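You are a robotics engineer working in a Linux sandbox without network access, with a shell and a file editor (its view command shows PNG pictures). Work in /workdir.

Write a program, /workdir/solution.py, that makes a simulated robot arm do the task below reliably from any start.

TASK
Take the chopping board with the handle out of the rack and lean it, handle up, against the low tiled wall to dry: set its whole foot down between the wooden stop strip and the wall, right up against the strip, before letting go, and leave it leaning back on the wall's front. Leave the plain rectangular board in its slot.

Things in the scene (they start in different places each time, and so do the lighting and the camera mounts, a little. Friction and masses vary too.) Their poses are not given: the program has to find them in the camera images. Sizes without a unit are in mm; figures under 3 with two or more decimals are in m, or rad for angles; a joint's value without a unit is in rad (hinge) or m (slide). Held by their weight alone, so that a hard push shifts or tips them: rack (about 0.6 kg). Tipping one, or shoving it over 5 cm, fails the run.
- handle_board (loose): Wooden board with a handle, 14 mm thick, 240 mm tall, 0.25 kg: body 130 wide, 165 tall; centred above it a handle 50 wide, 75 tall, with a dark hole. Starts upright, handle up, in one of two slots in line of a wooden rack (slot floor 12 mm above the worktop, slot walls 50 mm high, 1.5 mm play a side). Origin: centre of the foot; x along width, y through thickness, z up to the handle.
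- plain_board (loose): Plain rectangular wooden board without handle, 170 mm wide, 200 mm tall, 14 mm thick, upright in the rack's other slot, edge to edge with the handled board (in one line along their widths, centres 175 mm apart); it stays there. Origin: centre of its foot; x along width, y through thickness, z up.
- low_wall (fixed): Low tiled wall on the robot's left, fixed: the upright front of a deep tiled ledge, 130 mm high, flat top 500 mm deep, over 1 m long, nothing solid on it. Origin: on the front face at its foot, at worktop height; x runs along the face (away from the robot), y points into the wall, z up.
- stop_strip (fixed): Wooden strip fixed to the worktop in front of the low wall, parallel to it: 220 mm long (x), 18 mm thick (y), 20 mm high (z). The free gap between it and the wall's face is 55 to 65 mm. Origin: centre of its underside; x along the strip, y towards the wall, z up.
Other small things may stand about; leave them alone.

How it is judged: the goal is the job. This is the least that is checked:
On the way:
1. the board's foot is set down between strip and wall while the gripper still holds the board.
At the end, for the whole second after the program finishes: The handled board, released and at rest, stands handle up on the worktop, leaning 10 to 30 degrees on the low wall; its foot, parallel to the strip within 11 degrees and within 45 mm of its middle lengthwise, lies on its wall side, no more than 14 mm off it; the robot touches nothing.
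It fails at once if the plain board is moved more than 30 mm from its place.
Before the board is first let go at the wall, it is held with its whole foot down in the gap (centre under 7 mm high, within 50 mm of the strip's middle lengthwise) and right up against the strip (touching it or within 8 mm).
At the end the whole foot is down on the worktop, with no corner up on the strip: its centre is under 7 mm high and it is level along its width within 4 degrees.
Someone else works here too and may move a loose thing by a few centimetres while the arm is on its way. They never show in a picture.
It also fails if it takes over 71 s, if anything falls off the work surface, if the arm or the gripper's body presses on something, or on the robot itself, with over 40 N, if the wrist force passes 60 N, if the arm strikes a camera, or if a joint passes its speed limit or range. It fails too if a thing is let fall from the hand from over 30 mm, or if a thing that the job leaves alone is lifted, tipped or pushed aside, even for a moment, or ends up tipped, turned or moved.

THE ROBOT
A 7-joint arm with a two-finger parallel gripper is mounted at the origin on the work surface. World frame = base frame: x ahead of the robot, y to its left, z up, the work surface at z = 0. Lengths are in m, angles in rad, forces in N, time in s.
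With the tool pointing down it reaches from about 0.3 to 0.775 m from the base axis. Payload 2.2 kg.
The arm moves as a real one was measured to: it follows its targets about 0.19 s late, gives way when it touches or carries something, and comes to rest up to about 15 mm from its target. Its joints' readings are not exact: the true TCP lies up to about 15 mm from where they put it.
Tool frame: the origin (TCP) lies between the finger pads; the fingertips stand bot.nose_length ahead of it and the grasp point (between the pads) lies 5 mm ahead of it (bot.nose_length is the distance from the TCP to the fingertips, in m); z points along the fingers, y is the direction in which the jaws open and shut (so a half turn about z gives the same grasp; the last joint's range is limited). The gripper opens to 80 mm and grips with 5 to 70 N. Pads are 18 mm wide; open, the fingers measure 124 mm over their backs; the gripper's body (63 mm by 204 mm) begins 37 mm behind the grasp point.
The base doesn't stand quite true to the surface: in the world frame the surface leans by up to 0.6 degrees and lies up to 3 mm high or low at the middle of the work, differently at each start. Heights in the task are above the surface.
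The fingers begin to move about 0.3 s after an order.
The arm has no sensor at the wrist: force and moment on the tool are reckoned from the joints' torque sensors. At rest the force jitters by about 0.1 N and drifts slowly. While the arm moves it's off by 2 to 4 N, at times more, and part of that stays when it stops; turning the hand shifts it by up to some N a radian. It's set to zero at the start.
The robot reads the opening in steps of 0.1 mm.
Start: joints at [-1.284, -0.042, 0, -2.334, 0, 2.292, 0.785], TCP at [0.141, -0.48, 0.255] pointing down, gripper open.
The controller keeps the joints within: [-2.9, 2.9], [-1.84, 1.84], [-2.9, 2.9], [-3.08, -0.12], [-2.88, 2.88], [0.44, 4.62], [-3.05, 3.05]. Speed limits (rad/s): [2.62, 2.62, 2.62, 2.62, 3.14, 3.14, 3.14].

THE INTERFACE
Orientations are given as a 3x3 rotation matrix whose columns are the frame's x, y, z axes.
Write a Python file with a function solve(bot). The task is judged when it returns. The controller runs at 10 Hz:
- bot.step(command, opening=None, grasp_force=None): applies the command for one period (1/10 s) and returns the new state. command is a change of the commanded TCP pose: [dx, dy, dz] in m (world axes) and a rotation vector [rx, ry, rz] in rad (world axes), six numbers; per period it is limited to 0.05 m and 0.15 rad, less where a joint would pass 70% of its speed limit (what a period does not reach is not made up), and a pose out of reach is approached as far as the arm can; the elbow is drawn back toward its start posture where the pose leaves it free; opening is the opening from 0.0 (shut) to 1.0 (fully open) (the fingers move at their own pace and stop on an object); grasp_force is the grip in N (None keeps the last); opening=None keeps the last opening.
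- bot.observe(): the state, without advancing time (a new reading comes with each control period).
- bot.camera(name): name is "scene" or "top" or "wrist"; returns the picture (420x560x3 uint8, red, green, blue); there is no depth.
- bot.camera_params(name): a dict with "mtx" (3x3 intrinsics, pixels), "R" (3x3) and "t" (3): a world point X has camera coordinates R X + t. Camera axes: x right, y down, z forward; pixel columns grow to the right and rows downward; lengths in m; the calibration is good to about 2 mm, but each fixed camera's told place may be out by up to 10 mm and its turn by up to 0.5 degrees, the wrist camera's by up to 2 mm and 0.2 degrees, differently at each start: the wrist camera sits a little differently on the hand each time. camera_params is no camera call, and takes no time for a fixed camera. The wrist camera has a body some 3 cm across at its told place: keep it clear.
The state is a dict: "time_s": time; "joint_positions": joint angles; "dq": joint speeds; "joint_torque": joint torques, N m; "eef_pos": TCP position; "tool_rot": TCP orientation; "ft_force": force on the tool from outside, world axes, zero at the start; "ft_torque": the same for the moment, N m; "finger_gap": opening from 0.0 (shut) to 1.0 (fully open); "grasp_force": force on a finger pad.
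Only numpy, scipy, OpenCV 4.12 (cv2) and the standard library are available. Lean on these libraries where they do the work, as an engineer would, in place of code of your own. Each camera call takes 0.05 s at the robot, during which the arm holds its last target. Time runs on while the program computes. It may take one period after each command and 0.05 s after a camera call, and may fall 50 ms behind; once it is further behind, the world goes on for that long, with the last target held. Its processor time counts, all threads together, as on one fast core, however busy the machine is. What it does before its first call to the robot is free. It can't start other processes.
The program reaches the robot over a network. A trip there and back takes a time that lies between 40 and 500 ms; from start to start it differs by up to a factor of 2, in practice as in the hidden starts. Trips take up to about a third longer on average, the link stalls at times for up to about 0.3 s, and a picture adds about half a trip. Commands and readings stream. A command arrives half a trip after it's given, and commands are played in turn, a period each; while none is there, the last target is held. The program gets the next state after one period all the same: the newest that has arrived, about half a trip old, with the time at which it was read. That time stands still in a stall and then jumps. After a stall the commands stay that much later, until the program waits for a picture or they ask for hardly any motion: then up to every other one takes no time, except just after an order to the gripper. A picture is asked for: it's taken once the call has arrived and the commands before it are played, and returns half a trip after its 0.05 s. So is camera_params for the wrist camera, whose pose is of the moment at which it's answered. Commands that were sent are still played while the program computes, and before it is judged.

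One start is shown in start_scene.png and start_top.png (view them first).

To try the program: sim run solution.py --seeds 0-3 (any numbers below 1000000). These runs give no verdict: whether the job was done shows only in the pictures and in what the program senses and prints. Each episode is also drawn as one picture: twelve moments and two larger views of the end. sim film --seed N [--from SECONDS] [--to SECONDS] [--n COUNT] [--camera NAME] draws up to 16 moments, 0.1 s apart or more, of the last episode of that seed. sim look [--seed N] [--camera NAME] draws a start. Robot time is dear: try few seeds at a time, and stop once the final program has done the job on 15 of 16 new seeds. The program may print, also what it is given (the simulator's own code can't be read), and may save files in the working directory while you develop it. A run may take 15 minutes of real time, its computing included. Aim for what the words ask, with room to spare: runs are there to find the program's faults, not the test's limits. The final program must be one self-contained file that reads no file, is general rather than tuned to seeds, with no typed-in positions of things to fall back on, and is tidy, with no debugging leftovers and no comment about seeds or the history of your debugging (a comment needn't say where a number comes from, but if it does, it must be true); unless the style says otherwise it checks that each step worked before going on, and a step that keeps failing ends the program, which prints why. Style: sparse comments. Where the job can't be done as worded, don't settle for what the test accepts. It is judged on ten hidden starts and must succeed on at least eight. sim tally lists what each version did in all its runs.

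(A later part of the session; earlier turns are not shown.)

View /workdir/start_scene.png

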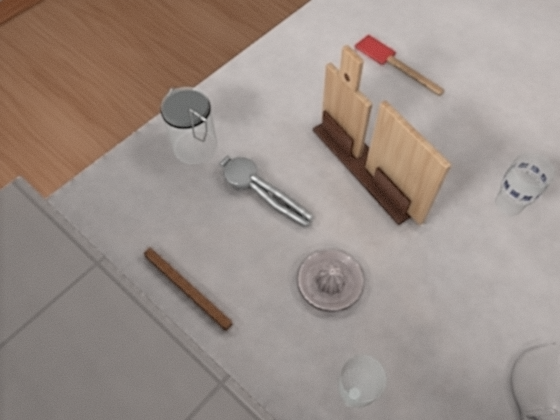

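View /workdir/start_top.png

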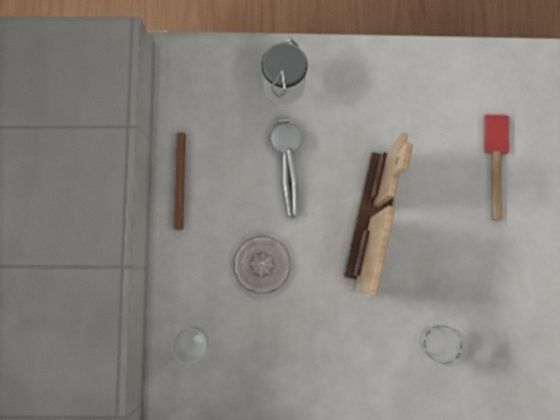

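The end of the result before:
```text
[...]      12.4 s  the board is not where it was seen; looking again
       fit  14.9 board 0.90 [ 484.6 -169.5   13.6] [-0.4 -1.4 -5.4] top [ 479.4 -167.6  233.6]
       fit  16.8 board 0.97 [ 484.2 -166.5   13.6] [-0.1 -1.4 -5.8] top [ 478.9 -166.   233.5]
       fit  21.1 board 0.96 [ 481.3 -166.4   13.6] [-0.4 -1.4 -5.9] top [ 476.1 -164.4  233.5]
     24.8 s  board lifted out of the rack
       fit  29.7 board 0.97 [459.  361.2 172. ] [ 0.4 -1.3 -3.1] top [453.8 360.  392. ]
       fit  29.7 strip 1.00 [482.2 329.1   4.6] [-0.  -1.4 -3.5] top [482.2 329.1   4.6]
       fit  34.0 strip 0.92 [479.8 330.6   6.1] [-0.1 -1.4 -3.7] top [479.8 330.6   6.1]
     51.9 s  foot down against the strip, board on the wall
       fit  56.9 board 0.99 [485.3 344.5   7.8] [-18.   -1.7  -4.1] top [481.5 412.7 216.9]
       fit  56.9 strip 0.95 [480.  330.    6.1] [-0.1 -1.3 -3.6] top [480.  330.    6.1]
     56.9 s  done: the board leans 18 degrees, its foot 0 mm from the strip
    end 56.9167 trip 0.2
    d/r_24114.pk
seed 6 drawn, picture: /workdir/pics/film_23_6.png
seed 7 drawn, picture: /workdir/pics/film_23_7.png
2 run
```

```bash
cd /workdir; cat > t8.py <<'E'
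import pickle,glob,cv2,numpy as np
o=[]
for f in sorted(glob.glob('d/r_*.pk')):
    L=pickle.load(open(f,'rb')); a,b=[cv2.cvtColor(L['top'][k][0],cv2.COLOR_RGB2GRAY) for k in (0,-1)]
    o.append(cv2.resize(np.dstack([a,a,b])[30:390,230:530],None,fx=1.1,fy=1.1))
cv2.imwrite('m.png',np.vstack([np.hstack(o[k:k+6]) for k in (0,6)]))
E
python3 t8.py; sed -n '/^# Motion/,$p' solution.py; awk 'length>120' solution.py
```

View /workdir/m.png

```text
# Motion

class Arm:
    """Moves a frame fixed to the hand: the tool frame turned z up or, while it is carried, the board's."""

    def __init__(self, bot):
        self.bot = bot
        self.state = bot.observe()
        self.frame = TOOL_UP
        self.command = self.tool()
        self.goal = self.where()
        self.bias = np.zeros(6)
        self.forces = [self.state['ft_force']]
        self.mtx, camera = self.calibration('wrist')
        self.mount = inv(self.tool()) @ camera
        asked = bot.observe()['time_s']
        bot.camera_params('wrist')
        self.trip = np.clip(bot.observe()['time_s'] - asked, 0.1, 0.6)

    def calibration(self, name):
        params = self.bot.camera_params(name)
        T = np.eye(4)
        T[:3, :3], T[:3, 3] = params['R'], params['t']
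        return np.asarray(params['mtx']), inv(T)

    def fixed_view(self, name):
        return View(self.bot.camera(name), *self.calibration(name))

    def wrist_view(self):
        image = self.bot.camera('wrist')
        self.state = self.bot.observe()
        fingers = [box(0.026, 0.034, -0.05, 0.016, y=side * (self.gap() / 2 + 0.014)) for side in (-1, 1)]
        return View(image, self.mtx, self.tool() @ self.mount, apply(self.tool(), fingers))

    def tool(self):
        T = np.eye(4)
        T[:3, :3], T[:3, 3] = self.state['tool_rot'], self.state['eef_pos']
        return T

    def where(self):
        return self.tool() @ self.frame

    def gap(self):
        return self.state['finger_gap'] * MAX_OPENING

    def force(self, direction, periods=3):
        return np.mean(self.forces[-periods:], axis=0) @ direction

    def use_frame(self, frame):
        self.goal = self.goal @ inv(self.frame) @ frame
        self.frame = frame

    def step(self, goal=None, **grip):
        if goal is not None:
            self.goal = goal
        target = self.goal @ inv(self.frame)
        target[:3, :3] = pose(turn=self.bias[3:])[:3, :3] @ target[:3, :3]
        target[:3, 3] += self.bias[:3]
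        self.state = self.bot.step(difference(target, self.command), **grip)
        self.command = target
        self.forces.append(self.state['ft_force'])

    def pause(self, seconds):
        """Hold on until the readings show the given time after the last command has arrived."""
        until = self.state['time_s'] + self.trip + seconds
        while self.state['time_s'] < until:
            self.step()

    def rest(self):
        self.pause(0.3)
        for _ in range(12):
            before, then = self.where(), self.state['time_s']
            self.step()
            moved = difference(self.where(), before)
            if self.state['time_s'] > then and norm(moved[:3]) < 0.0004 and norm(moved[3:]) < 0.1 * DEG:
                break

    def move(self, goal, speed=0.25):
        start = self.goal
        change = difference(goal, start)
        periods = int(max(norm(change[:3]) / speed, norm(change[3:]) / 0.6, 0.4) * 10) + 1
        for i in range(1, periods + 1):
            self.step(shifted(start, change * (1 - np.cos(np.pi * i / periods)) / 2))

    def settle(self, tolerance, rounds):
        """Offset the command until the arm rests on its goal, across the board above all."""
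        for remaining in range(rounds, -1, -1):
            self.rest()
            error = difference(self.goal @ inv(self.frame), self.tool())
            along, turned = error.reshape(2, 3) @ self.goal[:3, :3]
            at_foot = along[1] + (HEIGHT - GRASP_DEPTH) * turned[0]
            worst = max(abs(along[1]), abs(at_foot), abs(along[2]) / 1.5, abs(along[0]) / 3, norm(turned[1:]) * 0.08)
            if worst < tolerance or not remaining:
                return worst
            self.bias = np.clip(self.bias + error, -BIAS_LIMIT, BIAS_LIMIT)

    def relax(self):
        """Take most of the load off whatever the arm is pressing on."""
        self.bias = difference(self.command, self.tool())
        self.goal = self.where()
        for _ in range(5):
            self.bias *= 0.75
            self.step()
        self.rest()

    def grip(self, opening):
        self.step(opening=opening, grasp_force=GRIP_FORCE)
        self.pause(0.5)
        for _ in range(25):
            before, then = self.gap(), self.state['time_s']
            self.step()
            if self.state['time_s'] > then and abs(self.gap() - before) < 0.0003:
                break


# The job

def report(arm, text):
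    print(f"{arm.state['time_s']:5.1f} s  {text}")


def survey(arm):
    for _ in range(3):
        top, scene = arm.fixed_view('top'), arm.fixed_view('scene')
        boards, strip = find_boards(top, scene), find_strip(top)
        if boards is not None and strip is not None:
            return *boards, strip
    raise Failure('the boards and the strip were not found in the fixed cameras')


def check_board(arm, board, side):
    """Refine the pose from an edge-on view, which says little of height. Also says if the board is still there."""
    view = arm.wrist_view()
    seen, share = fit_outline(view, view.pale, BOARD, board,
                              np.array([0.005, 0.005, 0.0003, 0.7 * DEG, 0.1 * DEG, DEG]),
                              apply(board, plain_board(side)), SLOT_TOP, reaches=(12, 8, 5, 3))
    shift = (inv(board @ GRASP) @ seen @ GRASP)[:3, 3]
    steady = share > 0.62 and abs(shift[0]) < 0.007 and abs(shift[1]) < 0.005
    return seen if steady else board, steady


def approach(arm, board, side):
    """Bring the open jaws round the handle. Returns the board's pose, and whether it stayed put meanwhile."""
    arm.move(upright(*board[:3, 3], yaw_of(board)) @ pose((-0.015, 0.08, HEIGHT + 0.075)))
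    arm.rest()
    seen, share = refind_board(arm.wrist_view(), board, side)
    if share < 0.7 or norm(seen[:2, 3] - board[:2, 3]) > 0.035:
        return upright(*seen[:2, 3], SLOT_FLOOR, yaw_of(seen)) if share > 0.3 else board, False

    arm.move(seen @ pose((0, arm.mount[1, 3], HEIGHT + 0.04)), speed=0.1)
    arm.rest()
    board, steady = check_board(arm, seen, side)
    if not steady:
        return board, False

    arm.move(board @ GRASP, speed=0.05)
    arm.settle(0.0015, rounds=3)
    return board, check_board(arm, board, side)[1]


def pick(arm, board, side):
    """Grasp the handle and lift the board out of its slot. Returns the pose in which it stood."""
    for _ in range(5):
        arm.move(upright(*arm.goal[:2, 3], SLOT_FLOOR + HEIGHT + 0.075, yaw_of(arm.goal)), speed=0.15)
        board, steady = approach(arm, board, side)
        if not steady:
            report(arm, 'the board is not where it was seen; looking again')
            continue
        arm.grip(0.0)
        if abs(arm.gap() - THICK) < 0.004:
            break
        report(arm, f'the jaws shut to {arm.gap() * 1000:.0f} mm, not on the handle; trying again')
        arm.grip(1.0)
    else:
        raise Failure('could not grasp the handle')

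    # The jaws centre the board and square it up; only its slide and pitch between them remain.
    held = inv(arm.where()) @ board
    held = pose(held[:3, 3] * (1, 0, 1), (0, turn_of(held)[1], 0))
    arm.use_frame(arm.frame @ held)
    arm.move(arm.goal @ pose((0, 0, 0.085)), speed=0.045)
    arm.pause(0.1)
    if abs(arm.gap() - THICK) > 0.004 or arm.where()[2, 3] < board[2, 3] + 0.062:
        raise Failure('the board did not come out of its slot')
    report(arm, 'board lifted out of the rack')
    return board


def beside(strip, gap, height, lean):
    """The board's pose with its foot a gap from the strip and a height above the worktop."""
    return strip @ pose((0, STRIP_THICK / 2 + gap + THICK / 2 * np.cos(lean), height + THICK / 2 * np.sin(lean)),
                        (-lean, 0, 0))


def stance(strip, board):
    """Gap, height and lean of the board: the inverse of beside()."""
    T = inv(strip) @ board
    lean = np.arctan2(T[1, 2], T[2, 2])
    return T[1, 3] - STRIP_THICK / 2 - THICK / 2 * np.cos(lean), T[2, 3] - THICK / 2 * np.sin(lean), lean


def measure_hold(arm, view):
    """Correct the board's place in the hand, so that the camera's mounting error drops out against the strip."""
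    board, share = fit_outline(view, view.pale, BOARD, arm.where(),
                               np.array([0.003, 0.002, 0.0003, 0.1 * DEG, 0.3 * DEG, 0.2 * DEG]),
                               hidden_below=0.03, reaches=(10, 6, 3))
    if share > 0.5:
        arm.use_frame(inv(arm.tool()) @ board)


def sight_strip(arm, strip, view):
    for _ in range(3):
        if abs(arm.gap() - THICK) > 0.004:
            raise Failure('the board is no longer in the hand')
        seen, share = refind_strip(view, strip, apply(arm.where(), BOARD))
        if share > 0.6:
            return seen
        view = arm.wrist_view()
    raise Failure('the wrist camera does not show the strip')


def carry(arm, strip):
    """Take the board over the clutter to above the gap. Returns the strip's pose as the wrist camera sees it."""
    clear = arm.goal @ pose((0, 0.05, 0))
    clear[2, 3] = CARRY_HEIGHT - 0.01
    arm.move(clear, speed=0.1)
    arm.bias[:] = 0
    arm.move(beside(strip, 0.022, CARRY_HEIGHT, 0), speed=0.18)
    arm.rest()
    view = arm.wrist_view()
    measure_hold(arm, view)
    strip = sight_strip(arm, strip, view)
    arm.move(beside(strip, 0.008, CARRY_HEIGHT - 0.02, ENTRY_LEAN), speed=0.05)
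    return strip


def touch_down(arm, strip, free):
    """Lower the foot until it stops and bears weight. Returns the height the readings give there, or None."""
    gap, height, lean = stance(strip, arm.goal)
    heights = []
    while height > -0.03:
        height -= 0.001
        arm.step(beside(strip, gap, height, lean))
        heights.append(stance(strip, arm.where())[1])
        load = arm.force(UP) - free
        if len(heights) > 4 and (load > 8 or load > 3 and heights[-4] - heights[-1] < 0.001):
            arm.rest()
            return stance(strip, arm.where())[1]
    return None


def seat(arm, strip, free):
    """Find the worktop with the foot, swing the foot against the strip and set it down there. Says if that worked."""
    arm.move(beside(strip, ENTRY_GAP, 0.015, ENTRY_LEAN), speed=0.03)
    floor = touch_down(arm, strip, free)
    if floor is None or floor > STRIP_HEIGHT - 0.005:
        return False

    gap, height, lean = stance(strip, arm.goal)
    while stance(strip, arm.where())[1] < floor + 0.001:
        if height > 0.04:
            return False
        height += 0.0015
        arm.step(beside(strip, gap, height, lean))
    while stance(strip, arm.where())[0] > 0.001 and gap > -0.015:
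        gap -= 0.0009
        lean += 0.0005 / HEIGHT
        arm.step(beside(strip, gap, height, lean))

    down = touch_down(arm, strip, free)
    return down is not None and abs(down - floor) < 0.003 and stance(strip, arm.where())[0] < 0.004


def lean_back(arm, strip, free):
    """Tip the board about its foot until it meets the wall. Says if it then stands as it should."""
    gap, height, lean = stance(strip, arm.goal)
    gap_limit = gap - 0.008
    seated, floor, _ = stance(strip, arm.where())
    while True:
        now_gap, _, now_lean = stance(strip, arm.where())
        # On the wall's edge the board becomes a lever that drives the foot at the strip.
        if now_lean > 15 * DEG and now_gap < seated - 0.002:
            break
        if now_lean > 26 * DEG or lean > 32 * DEG:
            return False
        # Until then the wrist lags in turning, which would drag the foot off the strip.
        gap = max(gap - np.clip(0.2 * (now_gap - seated), 0, 0.0005), gap_limit)
        if arm.force(UP) - free > 7:
            height += 0.0003
        lean += (0.4 if now_lean < 13 * DEG else 0.25) * DEG
        arm.step(beside(strip, gap, height, lean))
    arm.rest()
    arm.relax()
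    gap, height, lean = stance(strip, arm.where())
    # The levered board gives in the pads, so the readings carry the foot on past the strip and upward.
    lifted = height - floor - (seated - gap) * np.tan(lean)
    return gap < 0.003 and lifted < 0.003 and abs(arm.gap() - THICK) < 0.004


def place(arm, strip):
    for _ in range(2):
        arm.move(beside(strip, ENTRY_GAP - 0.002, 0.05, ENTRY_LEAN), speed=0.06)
        arm.settle(0.003, rounds=2)
        strip = sight_strip(arm, strip, arm.wrist_view())
        free = arm.force(UP, periods=35)
        if seat(arm, strip, free) and lean_back(arm, strip, free):
            report(arm, 'foot down against the strip, board on the wall')
            return strip
        report(arm, 'the board did not seat; lifting it again')
        arm.move(beside(strip, 0.004, 0.015, ENTRY_LEAN), speed=0.02)
    raise Failure('could not stand the board against the strip')


def release(arm, strip):
    """Let go, draw back along the board, and look at how it stands."""
    board = arm.where()
    arm.grip(1.0)
    if arm.gap() < 0.06:
        raise Failure('the jaws did not open')
    arm.bias[:] = 0
    arm.move(board @ pose((0, 0, 0.065)), speed=0.06)
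    arm.use_frame(TOOL_UP)
    arm.move(strip @ pose((0, 0.03, HEIGHT + 0.08)), speed=0.1)
    arm.rest()
    view = arm.wrist_view()
    board, share = fit_outline(view, view.pale, BOARD, beside(strip, 0, 0, stance(strip, board)[2]),
                               np.array([0.01, 0.005, 0.002, 2 * DEG, DEG, DEG]), hidden_below=0.03)
    strip, _ = refind_strip(view, strip, apply(board, BOARD))
    gap, _, lean = stance(strip, board)
    if share < 0.5 or gap > 0.01 or not 12 * DEG < lean < 28 * DEG:
        raise Failure('the board was let go, but is not seen standing as it should')
    report(arm, f'done: the board leans {lean / DEG:.0f} degrees, its foot {max(gap, 0) * 1000:.0f} mm from the strip')


def solve(bot):
    arm = Arm(bot)
    try:
        board, side, strip = survey(arm)
        board = pick(arm, board, side)
        # The readings' idea of level is a little off; the board stood on the same worktop as the strip.
        strip = strip @ pose(turn=(0, -np.arcsin(board[2, 0]), 0))
        strip = place(arm, carry(arm, strip))
        release(arm, strip)
    except Failure as failure:
        report(arm, f'stopped: {failure}')
    """Model points on the visible outline, their outward normals in the picture, and their edges' rounding in pixels."""
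```

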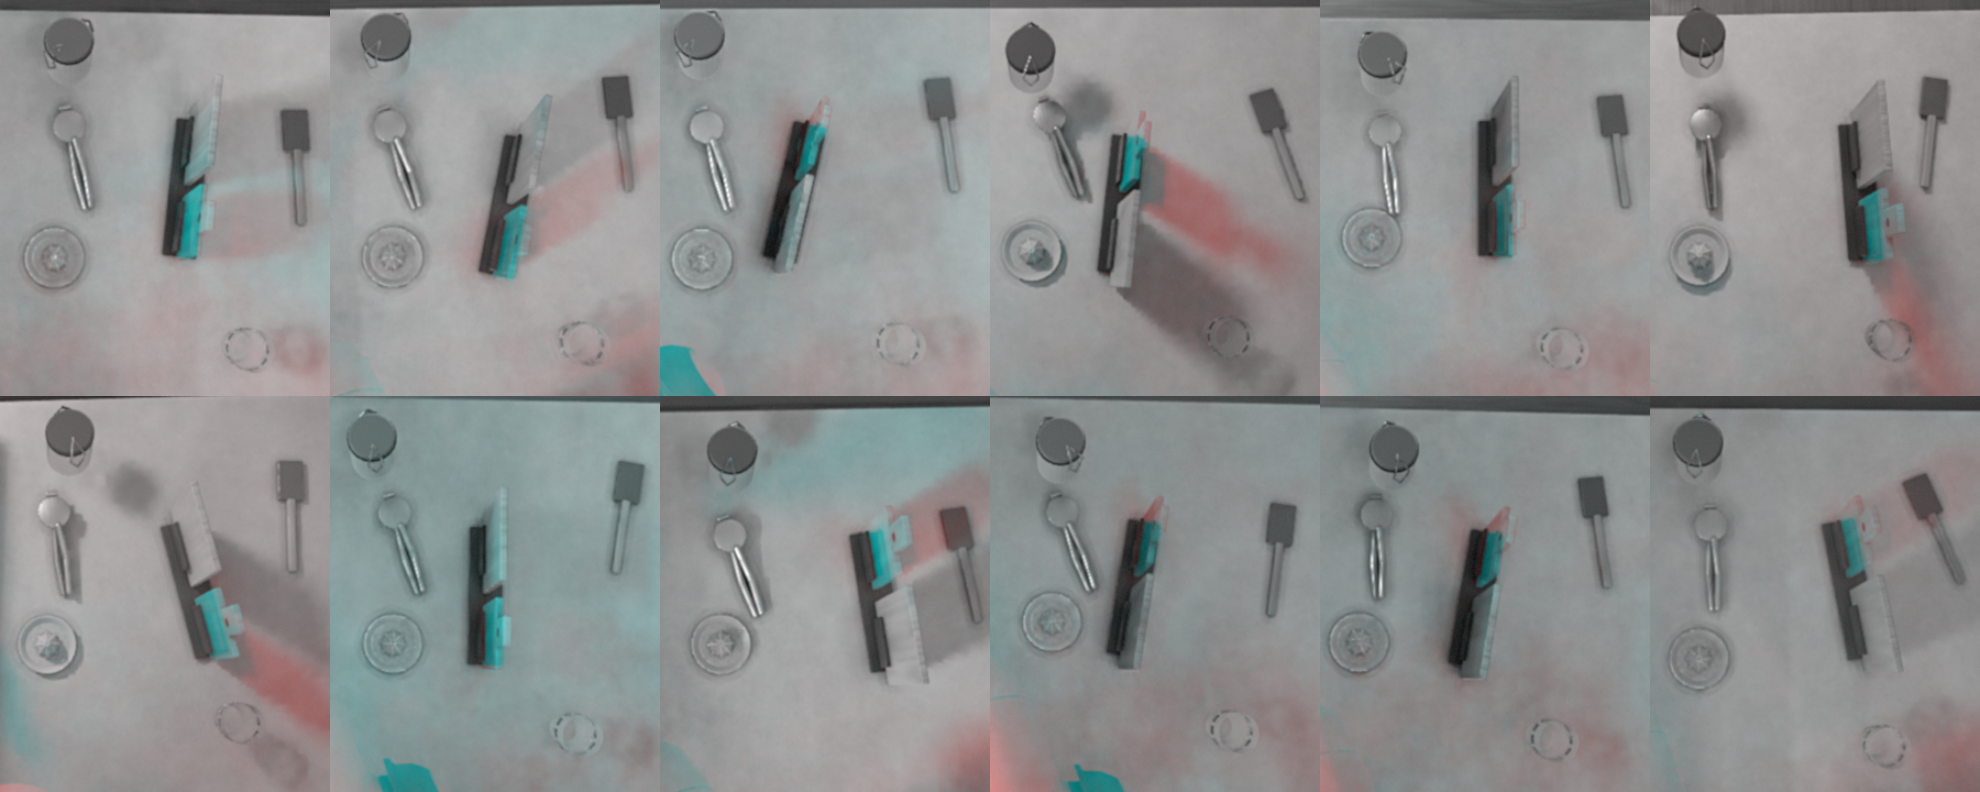

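```bash
cd /workdir; python3 - <<'E'
s=open('solution.py').read()
def R(a,b):
    global s
    assert a in s,a
    s=s.replace(a,b)
R('''        self.step(opening=opening, grasp_force=GRIP_FORCE)
        self.pause(0.5)
        for _ in range(25):
            before, then = self.gap(), self.state['time_s']
            self.step()
            if self.state['time_s'] > then and abs(self.gap() - before) < 0.0003:
                break
''','''        start = self.gap()
        self.step(opening=opening, grasp_force=GRIP_FORCE)
        for _ in range(35):
            before, then = self.gap(), self.state['time_s']
            self.step()
            still = self.state['time_s'] > then + 0.05 and abs(self.gap() - before) < 0.0003
            if still and abs(self.gap() - start) > 0.005:
                break
''')
R('''pose((0, 0, 0.085)), speed=0.045)
    arm.pause(0.1)
''','''pose((0, 0, 0.09)), speed=0.045)
    arm.rest()
''')
R("< board[2, 3] + 0.062:","< board[2, 3] + SLOT_TOP - SLOT_FLOOR + 0.01:")
R('''    def pause(self, seconds):
        """Hold on until the readings show the given time after the last command has arrived."""
        until = self.state['time_s'] + self.trip + seconds
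        while self.state['time_s'] < until:
            self.step()

    def rest(self):
        self.pause(0.3)
''','''    def rest(self):
        """Hold on until the last command has arrived and the arm has stopped."""
        until = self.state['time_s'] + self.trip + 0.3
        while self.state['time_s'] < until:
            self.step()
''')
R("                return worst\n","                return\n")
R("Model points on the visible outline, their outward normals in the picture, and their edges' rounding in pixels.","Model points on the visible outline, with their outward normals and edge rounding in the picture.")
R("    steady = share > 0.62","    steady = share > 0.62")
R("    return seen if steady else board, steady","    return (seen if steady else board), steady")
R("        return upright(*seen[:2, 3], SLOT_FLOOR, yaw_of(seen)) if share > 0.3 else board, False","        return (upright(*seen[:2, 3], SLOT_FLOOR, yaw_of(seen)) if share > 0.3 else board), False")
open('solution.py','w').write(s)
E
grep -n "pause\|print" solution.py; sim run solution.py --seeds 100-103
```

```text
366:    print(f"{arm.state['time_s']:5.1f} s  {text}")
seed 100: ran (48.23 s)
  peaks (forces smoothed over 0.04 s; joint_speed as a share of its limit): {'wrist_N': 7.46, 'joint_speed': 0.34}
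  printed:
     13.9 s  board lifted out of the rack
     41.9 s  foot down against the strip, board on the wall
     46.8 s  done: the board leans 20 degrees, its foot 0 mm from the strip
seed 101: ran (48.34 s, 0.07 s of it while the program computed)
  peaks (forces smoothed over 0.04 s; joint_speed as a share of its limit): {'wrist_N': 6.25, 'joint_speed': 0.2}
  printed:
     14.7 s  board lifted out of the rack
     42.0 s  foot down against the strip, board on the wall
     46.9 s  done: the board leans 19 degrees, its foot 0 mm from the strip
seed 102: ran (53.16 s, 0.21 s of it while the program computed)
  peaks (forces smoothed over 0.04 s; joint_speed as a share of its limit): {'wrist_N': 7.28, 'joint_speed': 0.24}
  printed:
     15.7 s  board lifted out of the rack
     46.5 s  foot down against the strip, board on the wall
     51.7 s  done: the board leans 20 degrees, its foot 0 mm from the strip
seed 103: ran (52.85 s)
  peaks (forces smoothed over 0.04 s; joint_speed as a share of its limit): {'wrist_N': 6.2, 'joint_speed': 0.22}
  printed:
     16.5 s  board lifted out of the rack
     46.2 s  foot down against the strip, board on the wall
     51.4 s  done: the board leans 22 degrees, its foot 0 mm from the strip
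seed 100 drawn, picture: /workdir/pics/film_27_100.png
seed 101 drawn, picture: /workdir/pics/film_27_101.png
seed 102 drawn, picture: /workdir/pics/film_27_102.png
seed 103 drawn, picture: /workdir/pics/film_27_103.png
4 run
```

```bash
cd /workdir; sim run solution.py --seeds 104-109
```

View /workdir/pics/film_27_102.png

```text
seed 104: ran (49.68 s, 0.22 s of it while the program computed)
  peaks (forces smoothed over 0.04 s; joint_speed as a share of its limit): {'wrist_N': 6.37, 'joint_speed': 0.27}
  printed:
     15.9 s  board lifted out of the rack
     43.2 s  foot down against the strip, board on the wall
     48.2 s  done: the board leans 19 degrees, its foot 0 mm from the strip
seed 105: ran (51.23 s, 0.17 s of it while the program computed)
  peaks (forces smoothed over 0.04 s; joint_speed as a share of its limit): {'wrist_N': 7.36, 'joint_speed': 0.27}
  printed:
     15.3 s  board lifted out of the rack
     44.8 s  foot down against the strip, board on the wall
     49.8 s  done: the board leans 22 degrees, its foot 0 mm from the strip
seed 106: ran (50.92 s, 0.07 s of it while the program computed)
  peaks (forces smoothed over 0.04 s; joint_speed as a share of its limit): {'wrist_N': 7.4, 'joint_speed': 0.23}
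  printed:
     15.4 s  board lifted out of the rack
     44.5 s  foot down against the strip, board on the wall
     49.5 s  done: the board leans 21 degrees, its foot 0 mm from the strip
seed 107: ran (52.25 s, 0.07 s of it while the program computed)
  peaks (forces smoothed over 0.04 s; joint_speed as a share of its limit): {'wrist_N': 7.5, 'joint_speed': 0.26}
  printed:
     15.9 s  board lifted out of the rack
     45.4 s  foot down against the strip, board on the wall
     50.8 s  done: the board leans 22 degrees, its foot 0 mm from the strip
seed 108: ran (53.24 s, 0.05 s of it while the program computed)
  peaks (forces smoothed over 0.04 s; joint_speed as a share of its limit): {'wrist_N': 7.33, 'joint_speed': 0.26}
  printed:
     17.2 s  board lifted out of the rack
     46.3 s  foot down against the strip, board on the wall
     51.8 s  done: the board leans 22 degrees, its foot 0 mm from the strip
seed 109: ran (48.95 s, 0.11 s of it while the program computed)
  peaks (forces smoothed over 0.04 s; joint_speed as a share of its limit): {'wrist_N': 6.71, 'joint_speed': 0.31}
  printed:
     15.1 s  board lifted out of the rack
     42.5 s  foot down against the strip, board on the wall
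     47.5 s  done: the board leans 22 degrees, its foot 0 mm from the strip
seed 104 drawn, picture: /workdir/pics/film_33_104.png
seed 105 drawn, picture: /workdir/pics/film_33_105.png
seed 106 drawn, picture: /workdir/pics/film_33_106.png
seed 107 drawn, picture: /workdir/pics/film_33_107.png
seed 108 drawn, picture: /workdir/pics/film_33_108.png
seed 109 drawn, picture: /workdir/pics/film_33_109.png
6 run
```

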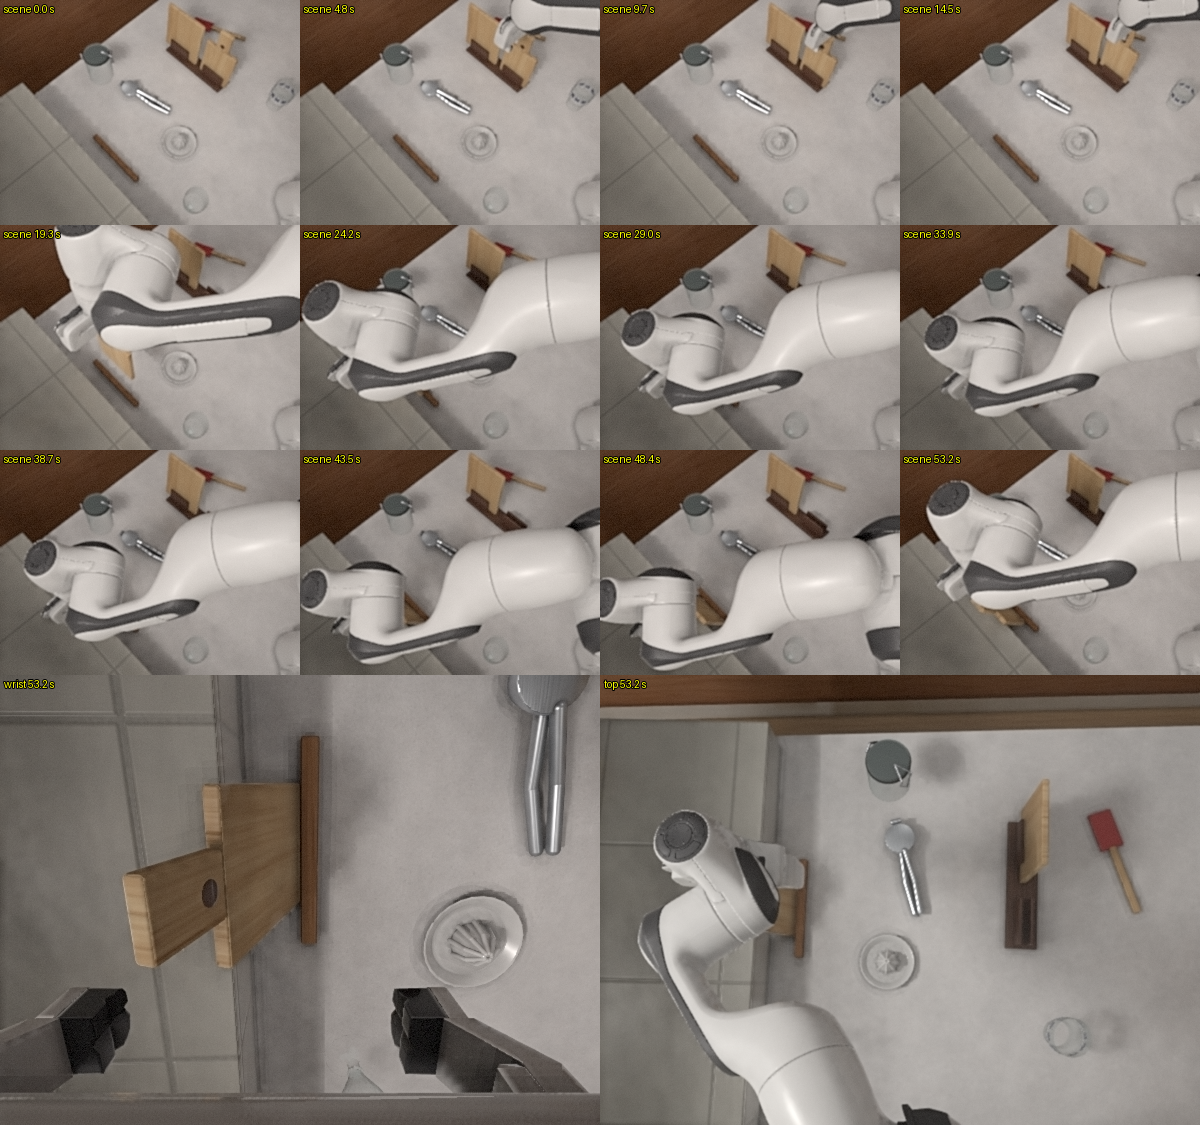

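```bash
cd /workdir; sim run solution.py --seeds 110-115 | grep -v drawn; python3 -c "
import cv2,glob,numpy as np
o=[]
for s in range(100,116):
    im=cv2.imread(glob.glob(f'pics/film_*_{s}.png')[0])
    o.append(cv2.resize(np.hstack([im[700:1030,90:380],im[700:1030,720:1190]]),None,fx=.66,fy=.66,interpolation=cv2.INTER_AREA))
cv2.imwrite('m.png',np.vstack([np.hstack(o[k:k+4]) for k in range(0,16,4)]))"; sim tally
```

View /workdir/m.png

```text
seed 110: ran (52.03 s, 0.05 s of it while the program computed)
  peaks (forces smoothed over 0.04 s; joint_speed as a share of its limit): {'wrist_N': 6.87, 'joint_speed': 0.24}
  printed:
     16.4 s  board lifted out of the rack
     45.4 s  foot down against the strip, board on the wall
     50.6 s  done: the board leans 18 degrees, its foot 0 mm from the strip
seed 111: ran (51.75 s, 0.09 s of it while the program computed)
  peaks (forces smoothed over 0.04 s; joint_speed as a share of its limit): {'wrist_N': 6.04, 'joint_speed': 0.21}
  printed:
     15.7 s  board lifted out of the rack
     45.1 s  foot down against the strip, board on the wall
     50.3 s  done: the board leans 22 degrees, its foot 0 mm from the strip
seed 112: ran (50.64 s, 0.07 s of it while the program computed)
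  peaks (forces smoothed over 0.04 s; joint_speed as a share of its limit): {'wrist_N': 6.83, 'joint_speed': 0.29}
  printed:
     15.9 s  board lifted out of the rack
     44.4 s  foot down against the strip, board on the wall
     49.2 s  done: the board leans 20 degrees, its foot 0 mm from the strip
seed 113: ran (46.8 s, 0.07 s of it while the program computed)
  peaks (forces smoothed over 0.04 s; joint_speed as a share of its limit): {'wrist_N': 5.61, 'joint_speed': 0.21}
  printed:
     14.5 s  board lifted out of the rack
     40.6 s  foot down against the strip, board on the wall
     45.4 s  done: the board leans 18 degrees, its foot 0 mm from the strip
seed 114: ran (47.02 s, 0.12 s of it while the program computed)
  peaks (forces smoothed over 0.04 s; joint_speed as a share of its limit): {'wrist_N': 7.03, 'joint_speed': 0.24}
  printed:
     13.7 s  board lifted out of the rack
     40.7 s  foot down against the strip, board on the wall
     45.6 s  done: the board leans 21 degrees, its foot 0 mm from the strip
seed 115: ran (48.88 s, 0.13 s of it while the program computed)
  peaks (forces smoothed over 0.04 s; joint_speed as a share of its limit): {'wrist_N': 6.66, 'joint_speed': 0.23}
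  printed:
     14.2 s  board lifted out of the rack
     42.5 s  foot down against the strip, board on the wall
     47.5 s  done: the board leans 22 degrees, its foot 0 mm from the strip
6 run
version 1, p0.py: 8 runs, on seeds 0-7; peak wrist force 0 N, highest fall 0 mm, largest shift of a thing to be left alone 0 mm
version 2, p1.py: 2 runs, on seeds 0-1; peak wrist force 1 N, highest fall 0 mm, largest shift of a thing to be left alone 0 mm
version 3, dev.py: 1 runs, on seeds 0; peak wrist force 12 N, highest fall 0 mm, largest shift of a thing to be left alone 0 mm
version 4, dev.py: 3 runs, on seeds 1-3; peak wrist force 19 N, highest fall 0 mm, largest shift of a thing to be left alone 0 mm
version 5, dev.py: 3 runs, on seeds 1,4-5; peak wrist force 11 N, highest fall 0 mm, largest shift of a thing to be left alone 0 mm
version 6, dev.py: 4 runs, on seeds 22,25,27,37; peak wrist force 8 N, highest fall 0 mm, largest shift of a thing to be left alone 0 mm
version 7, dev.py: 2 runs, on seeds 6-7; peak wrist force 8 N, highest fall 0 mm, largest shift of a thing to be left alone 0 mm
version 8, solution.py as it stands: 16 runs, on seeds 100-115; peak wrist force 8 N, highest fall 0 mm, largest shift of a thing to be left alone 0 mm
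```

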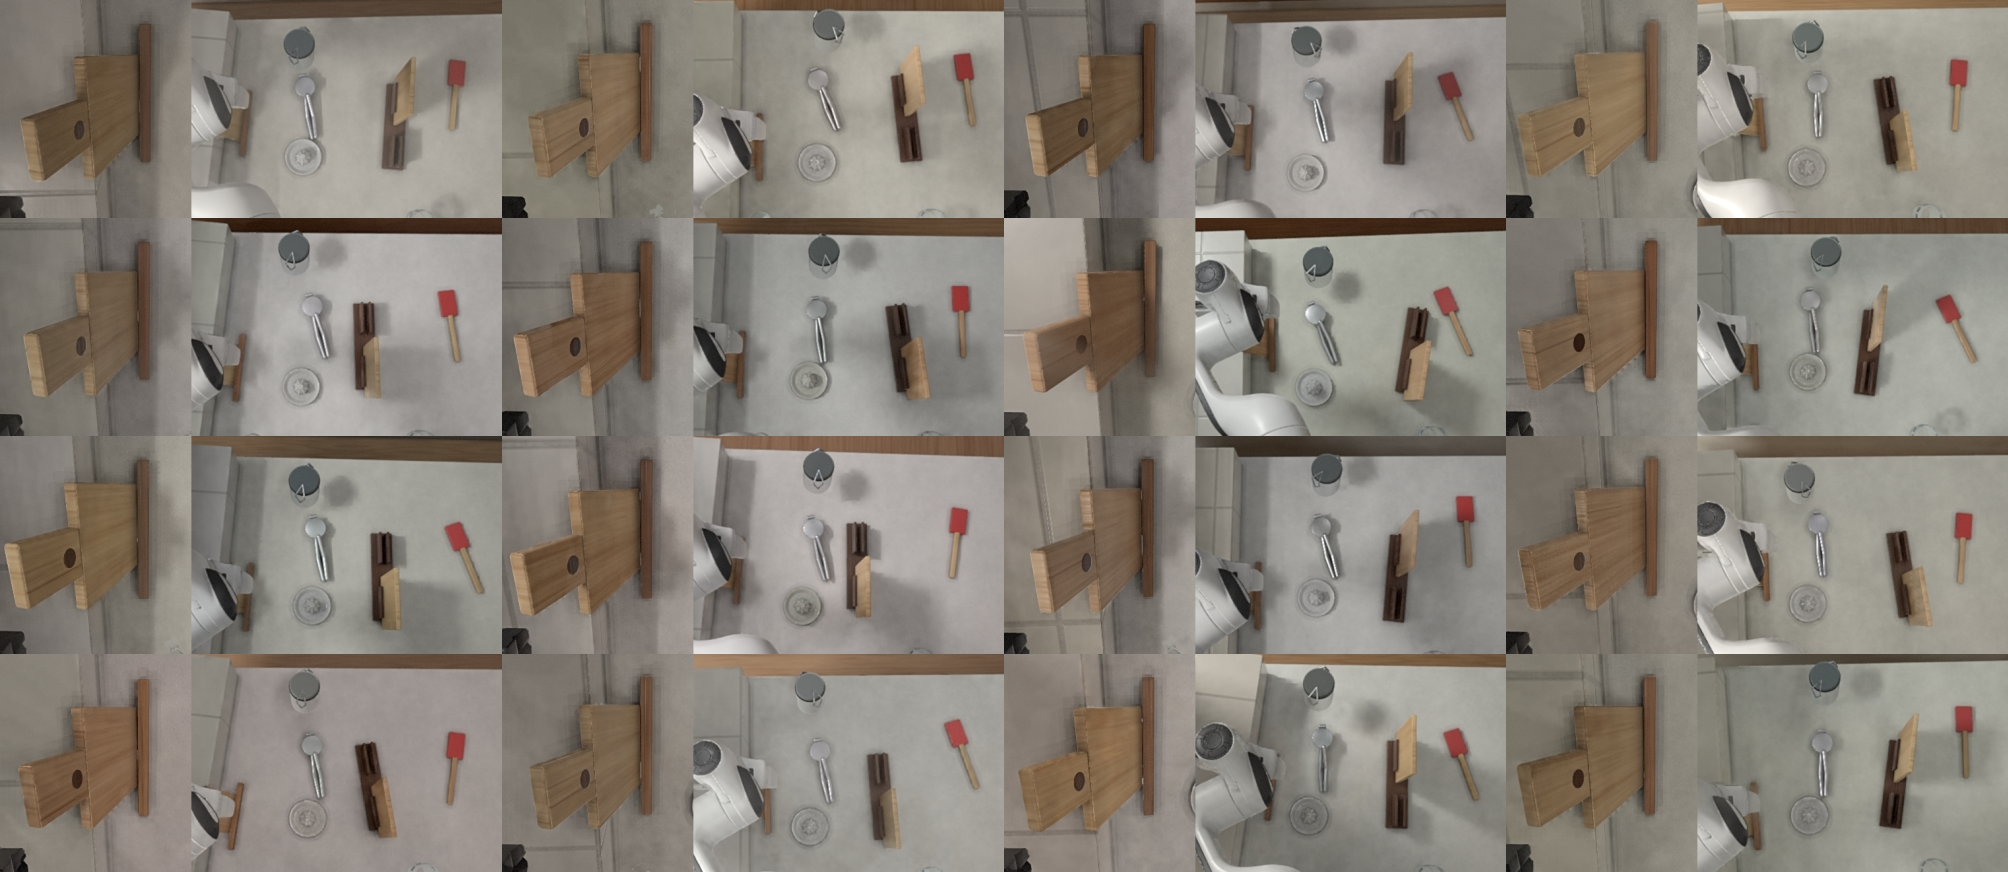

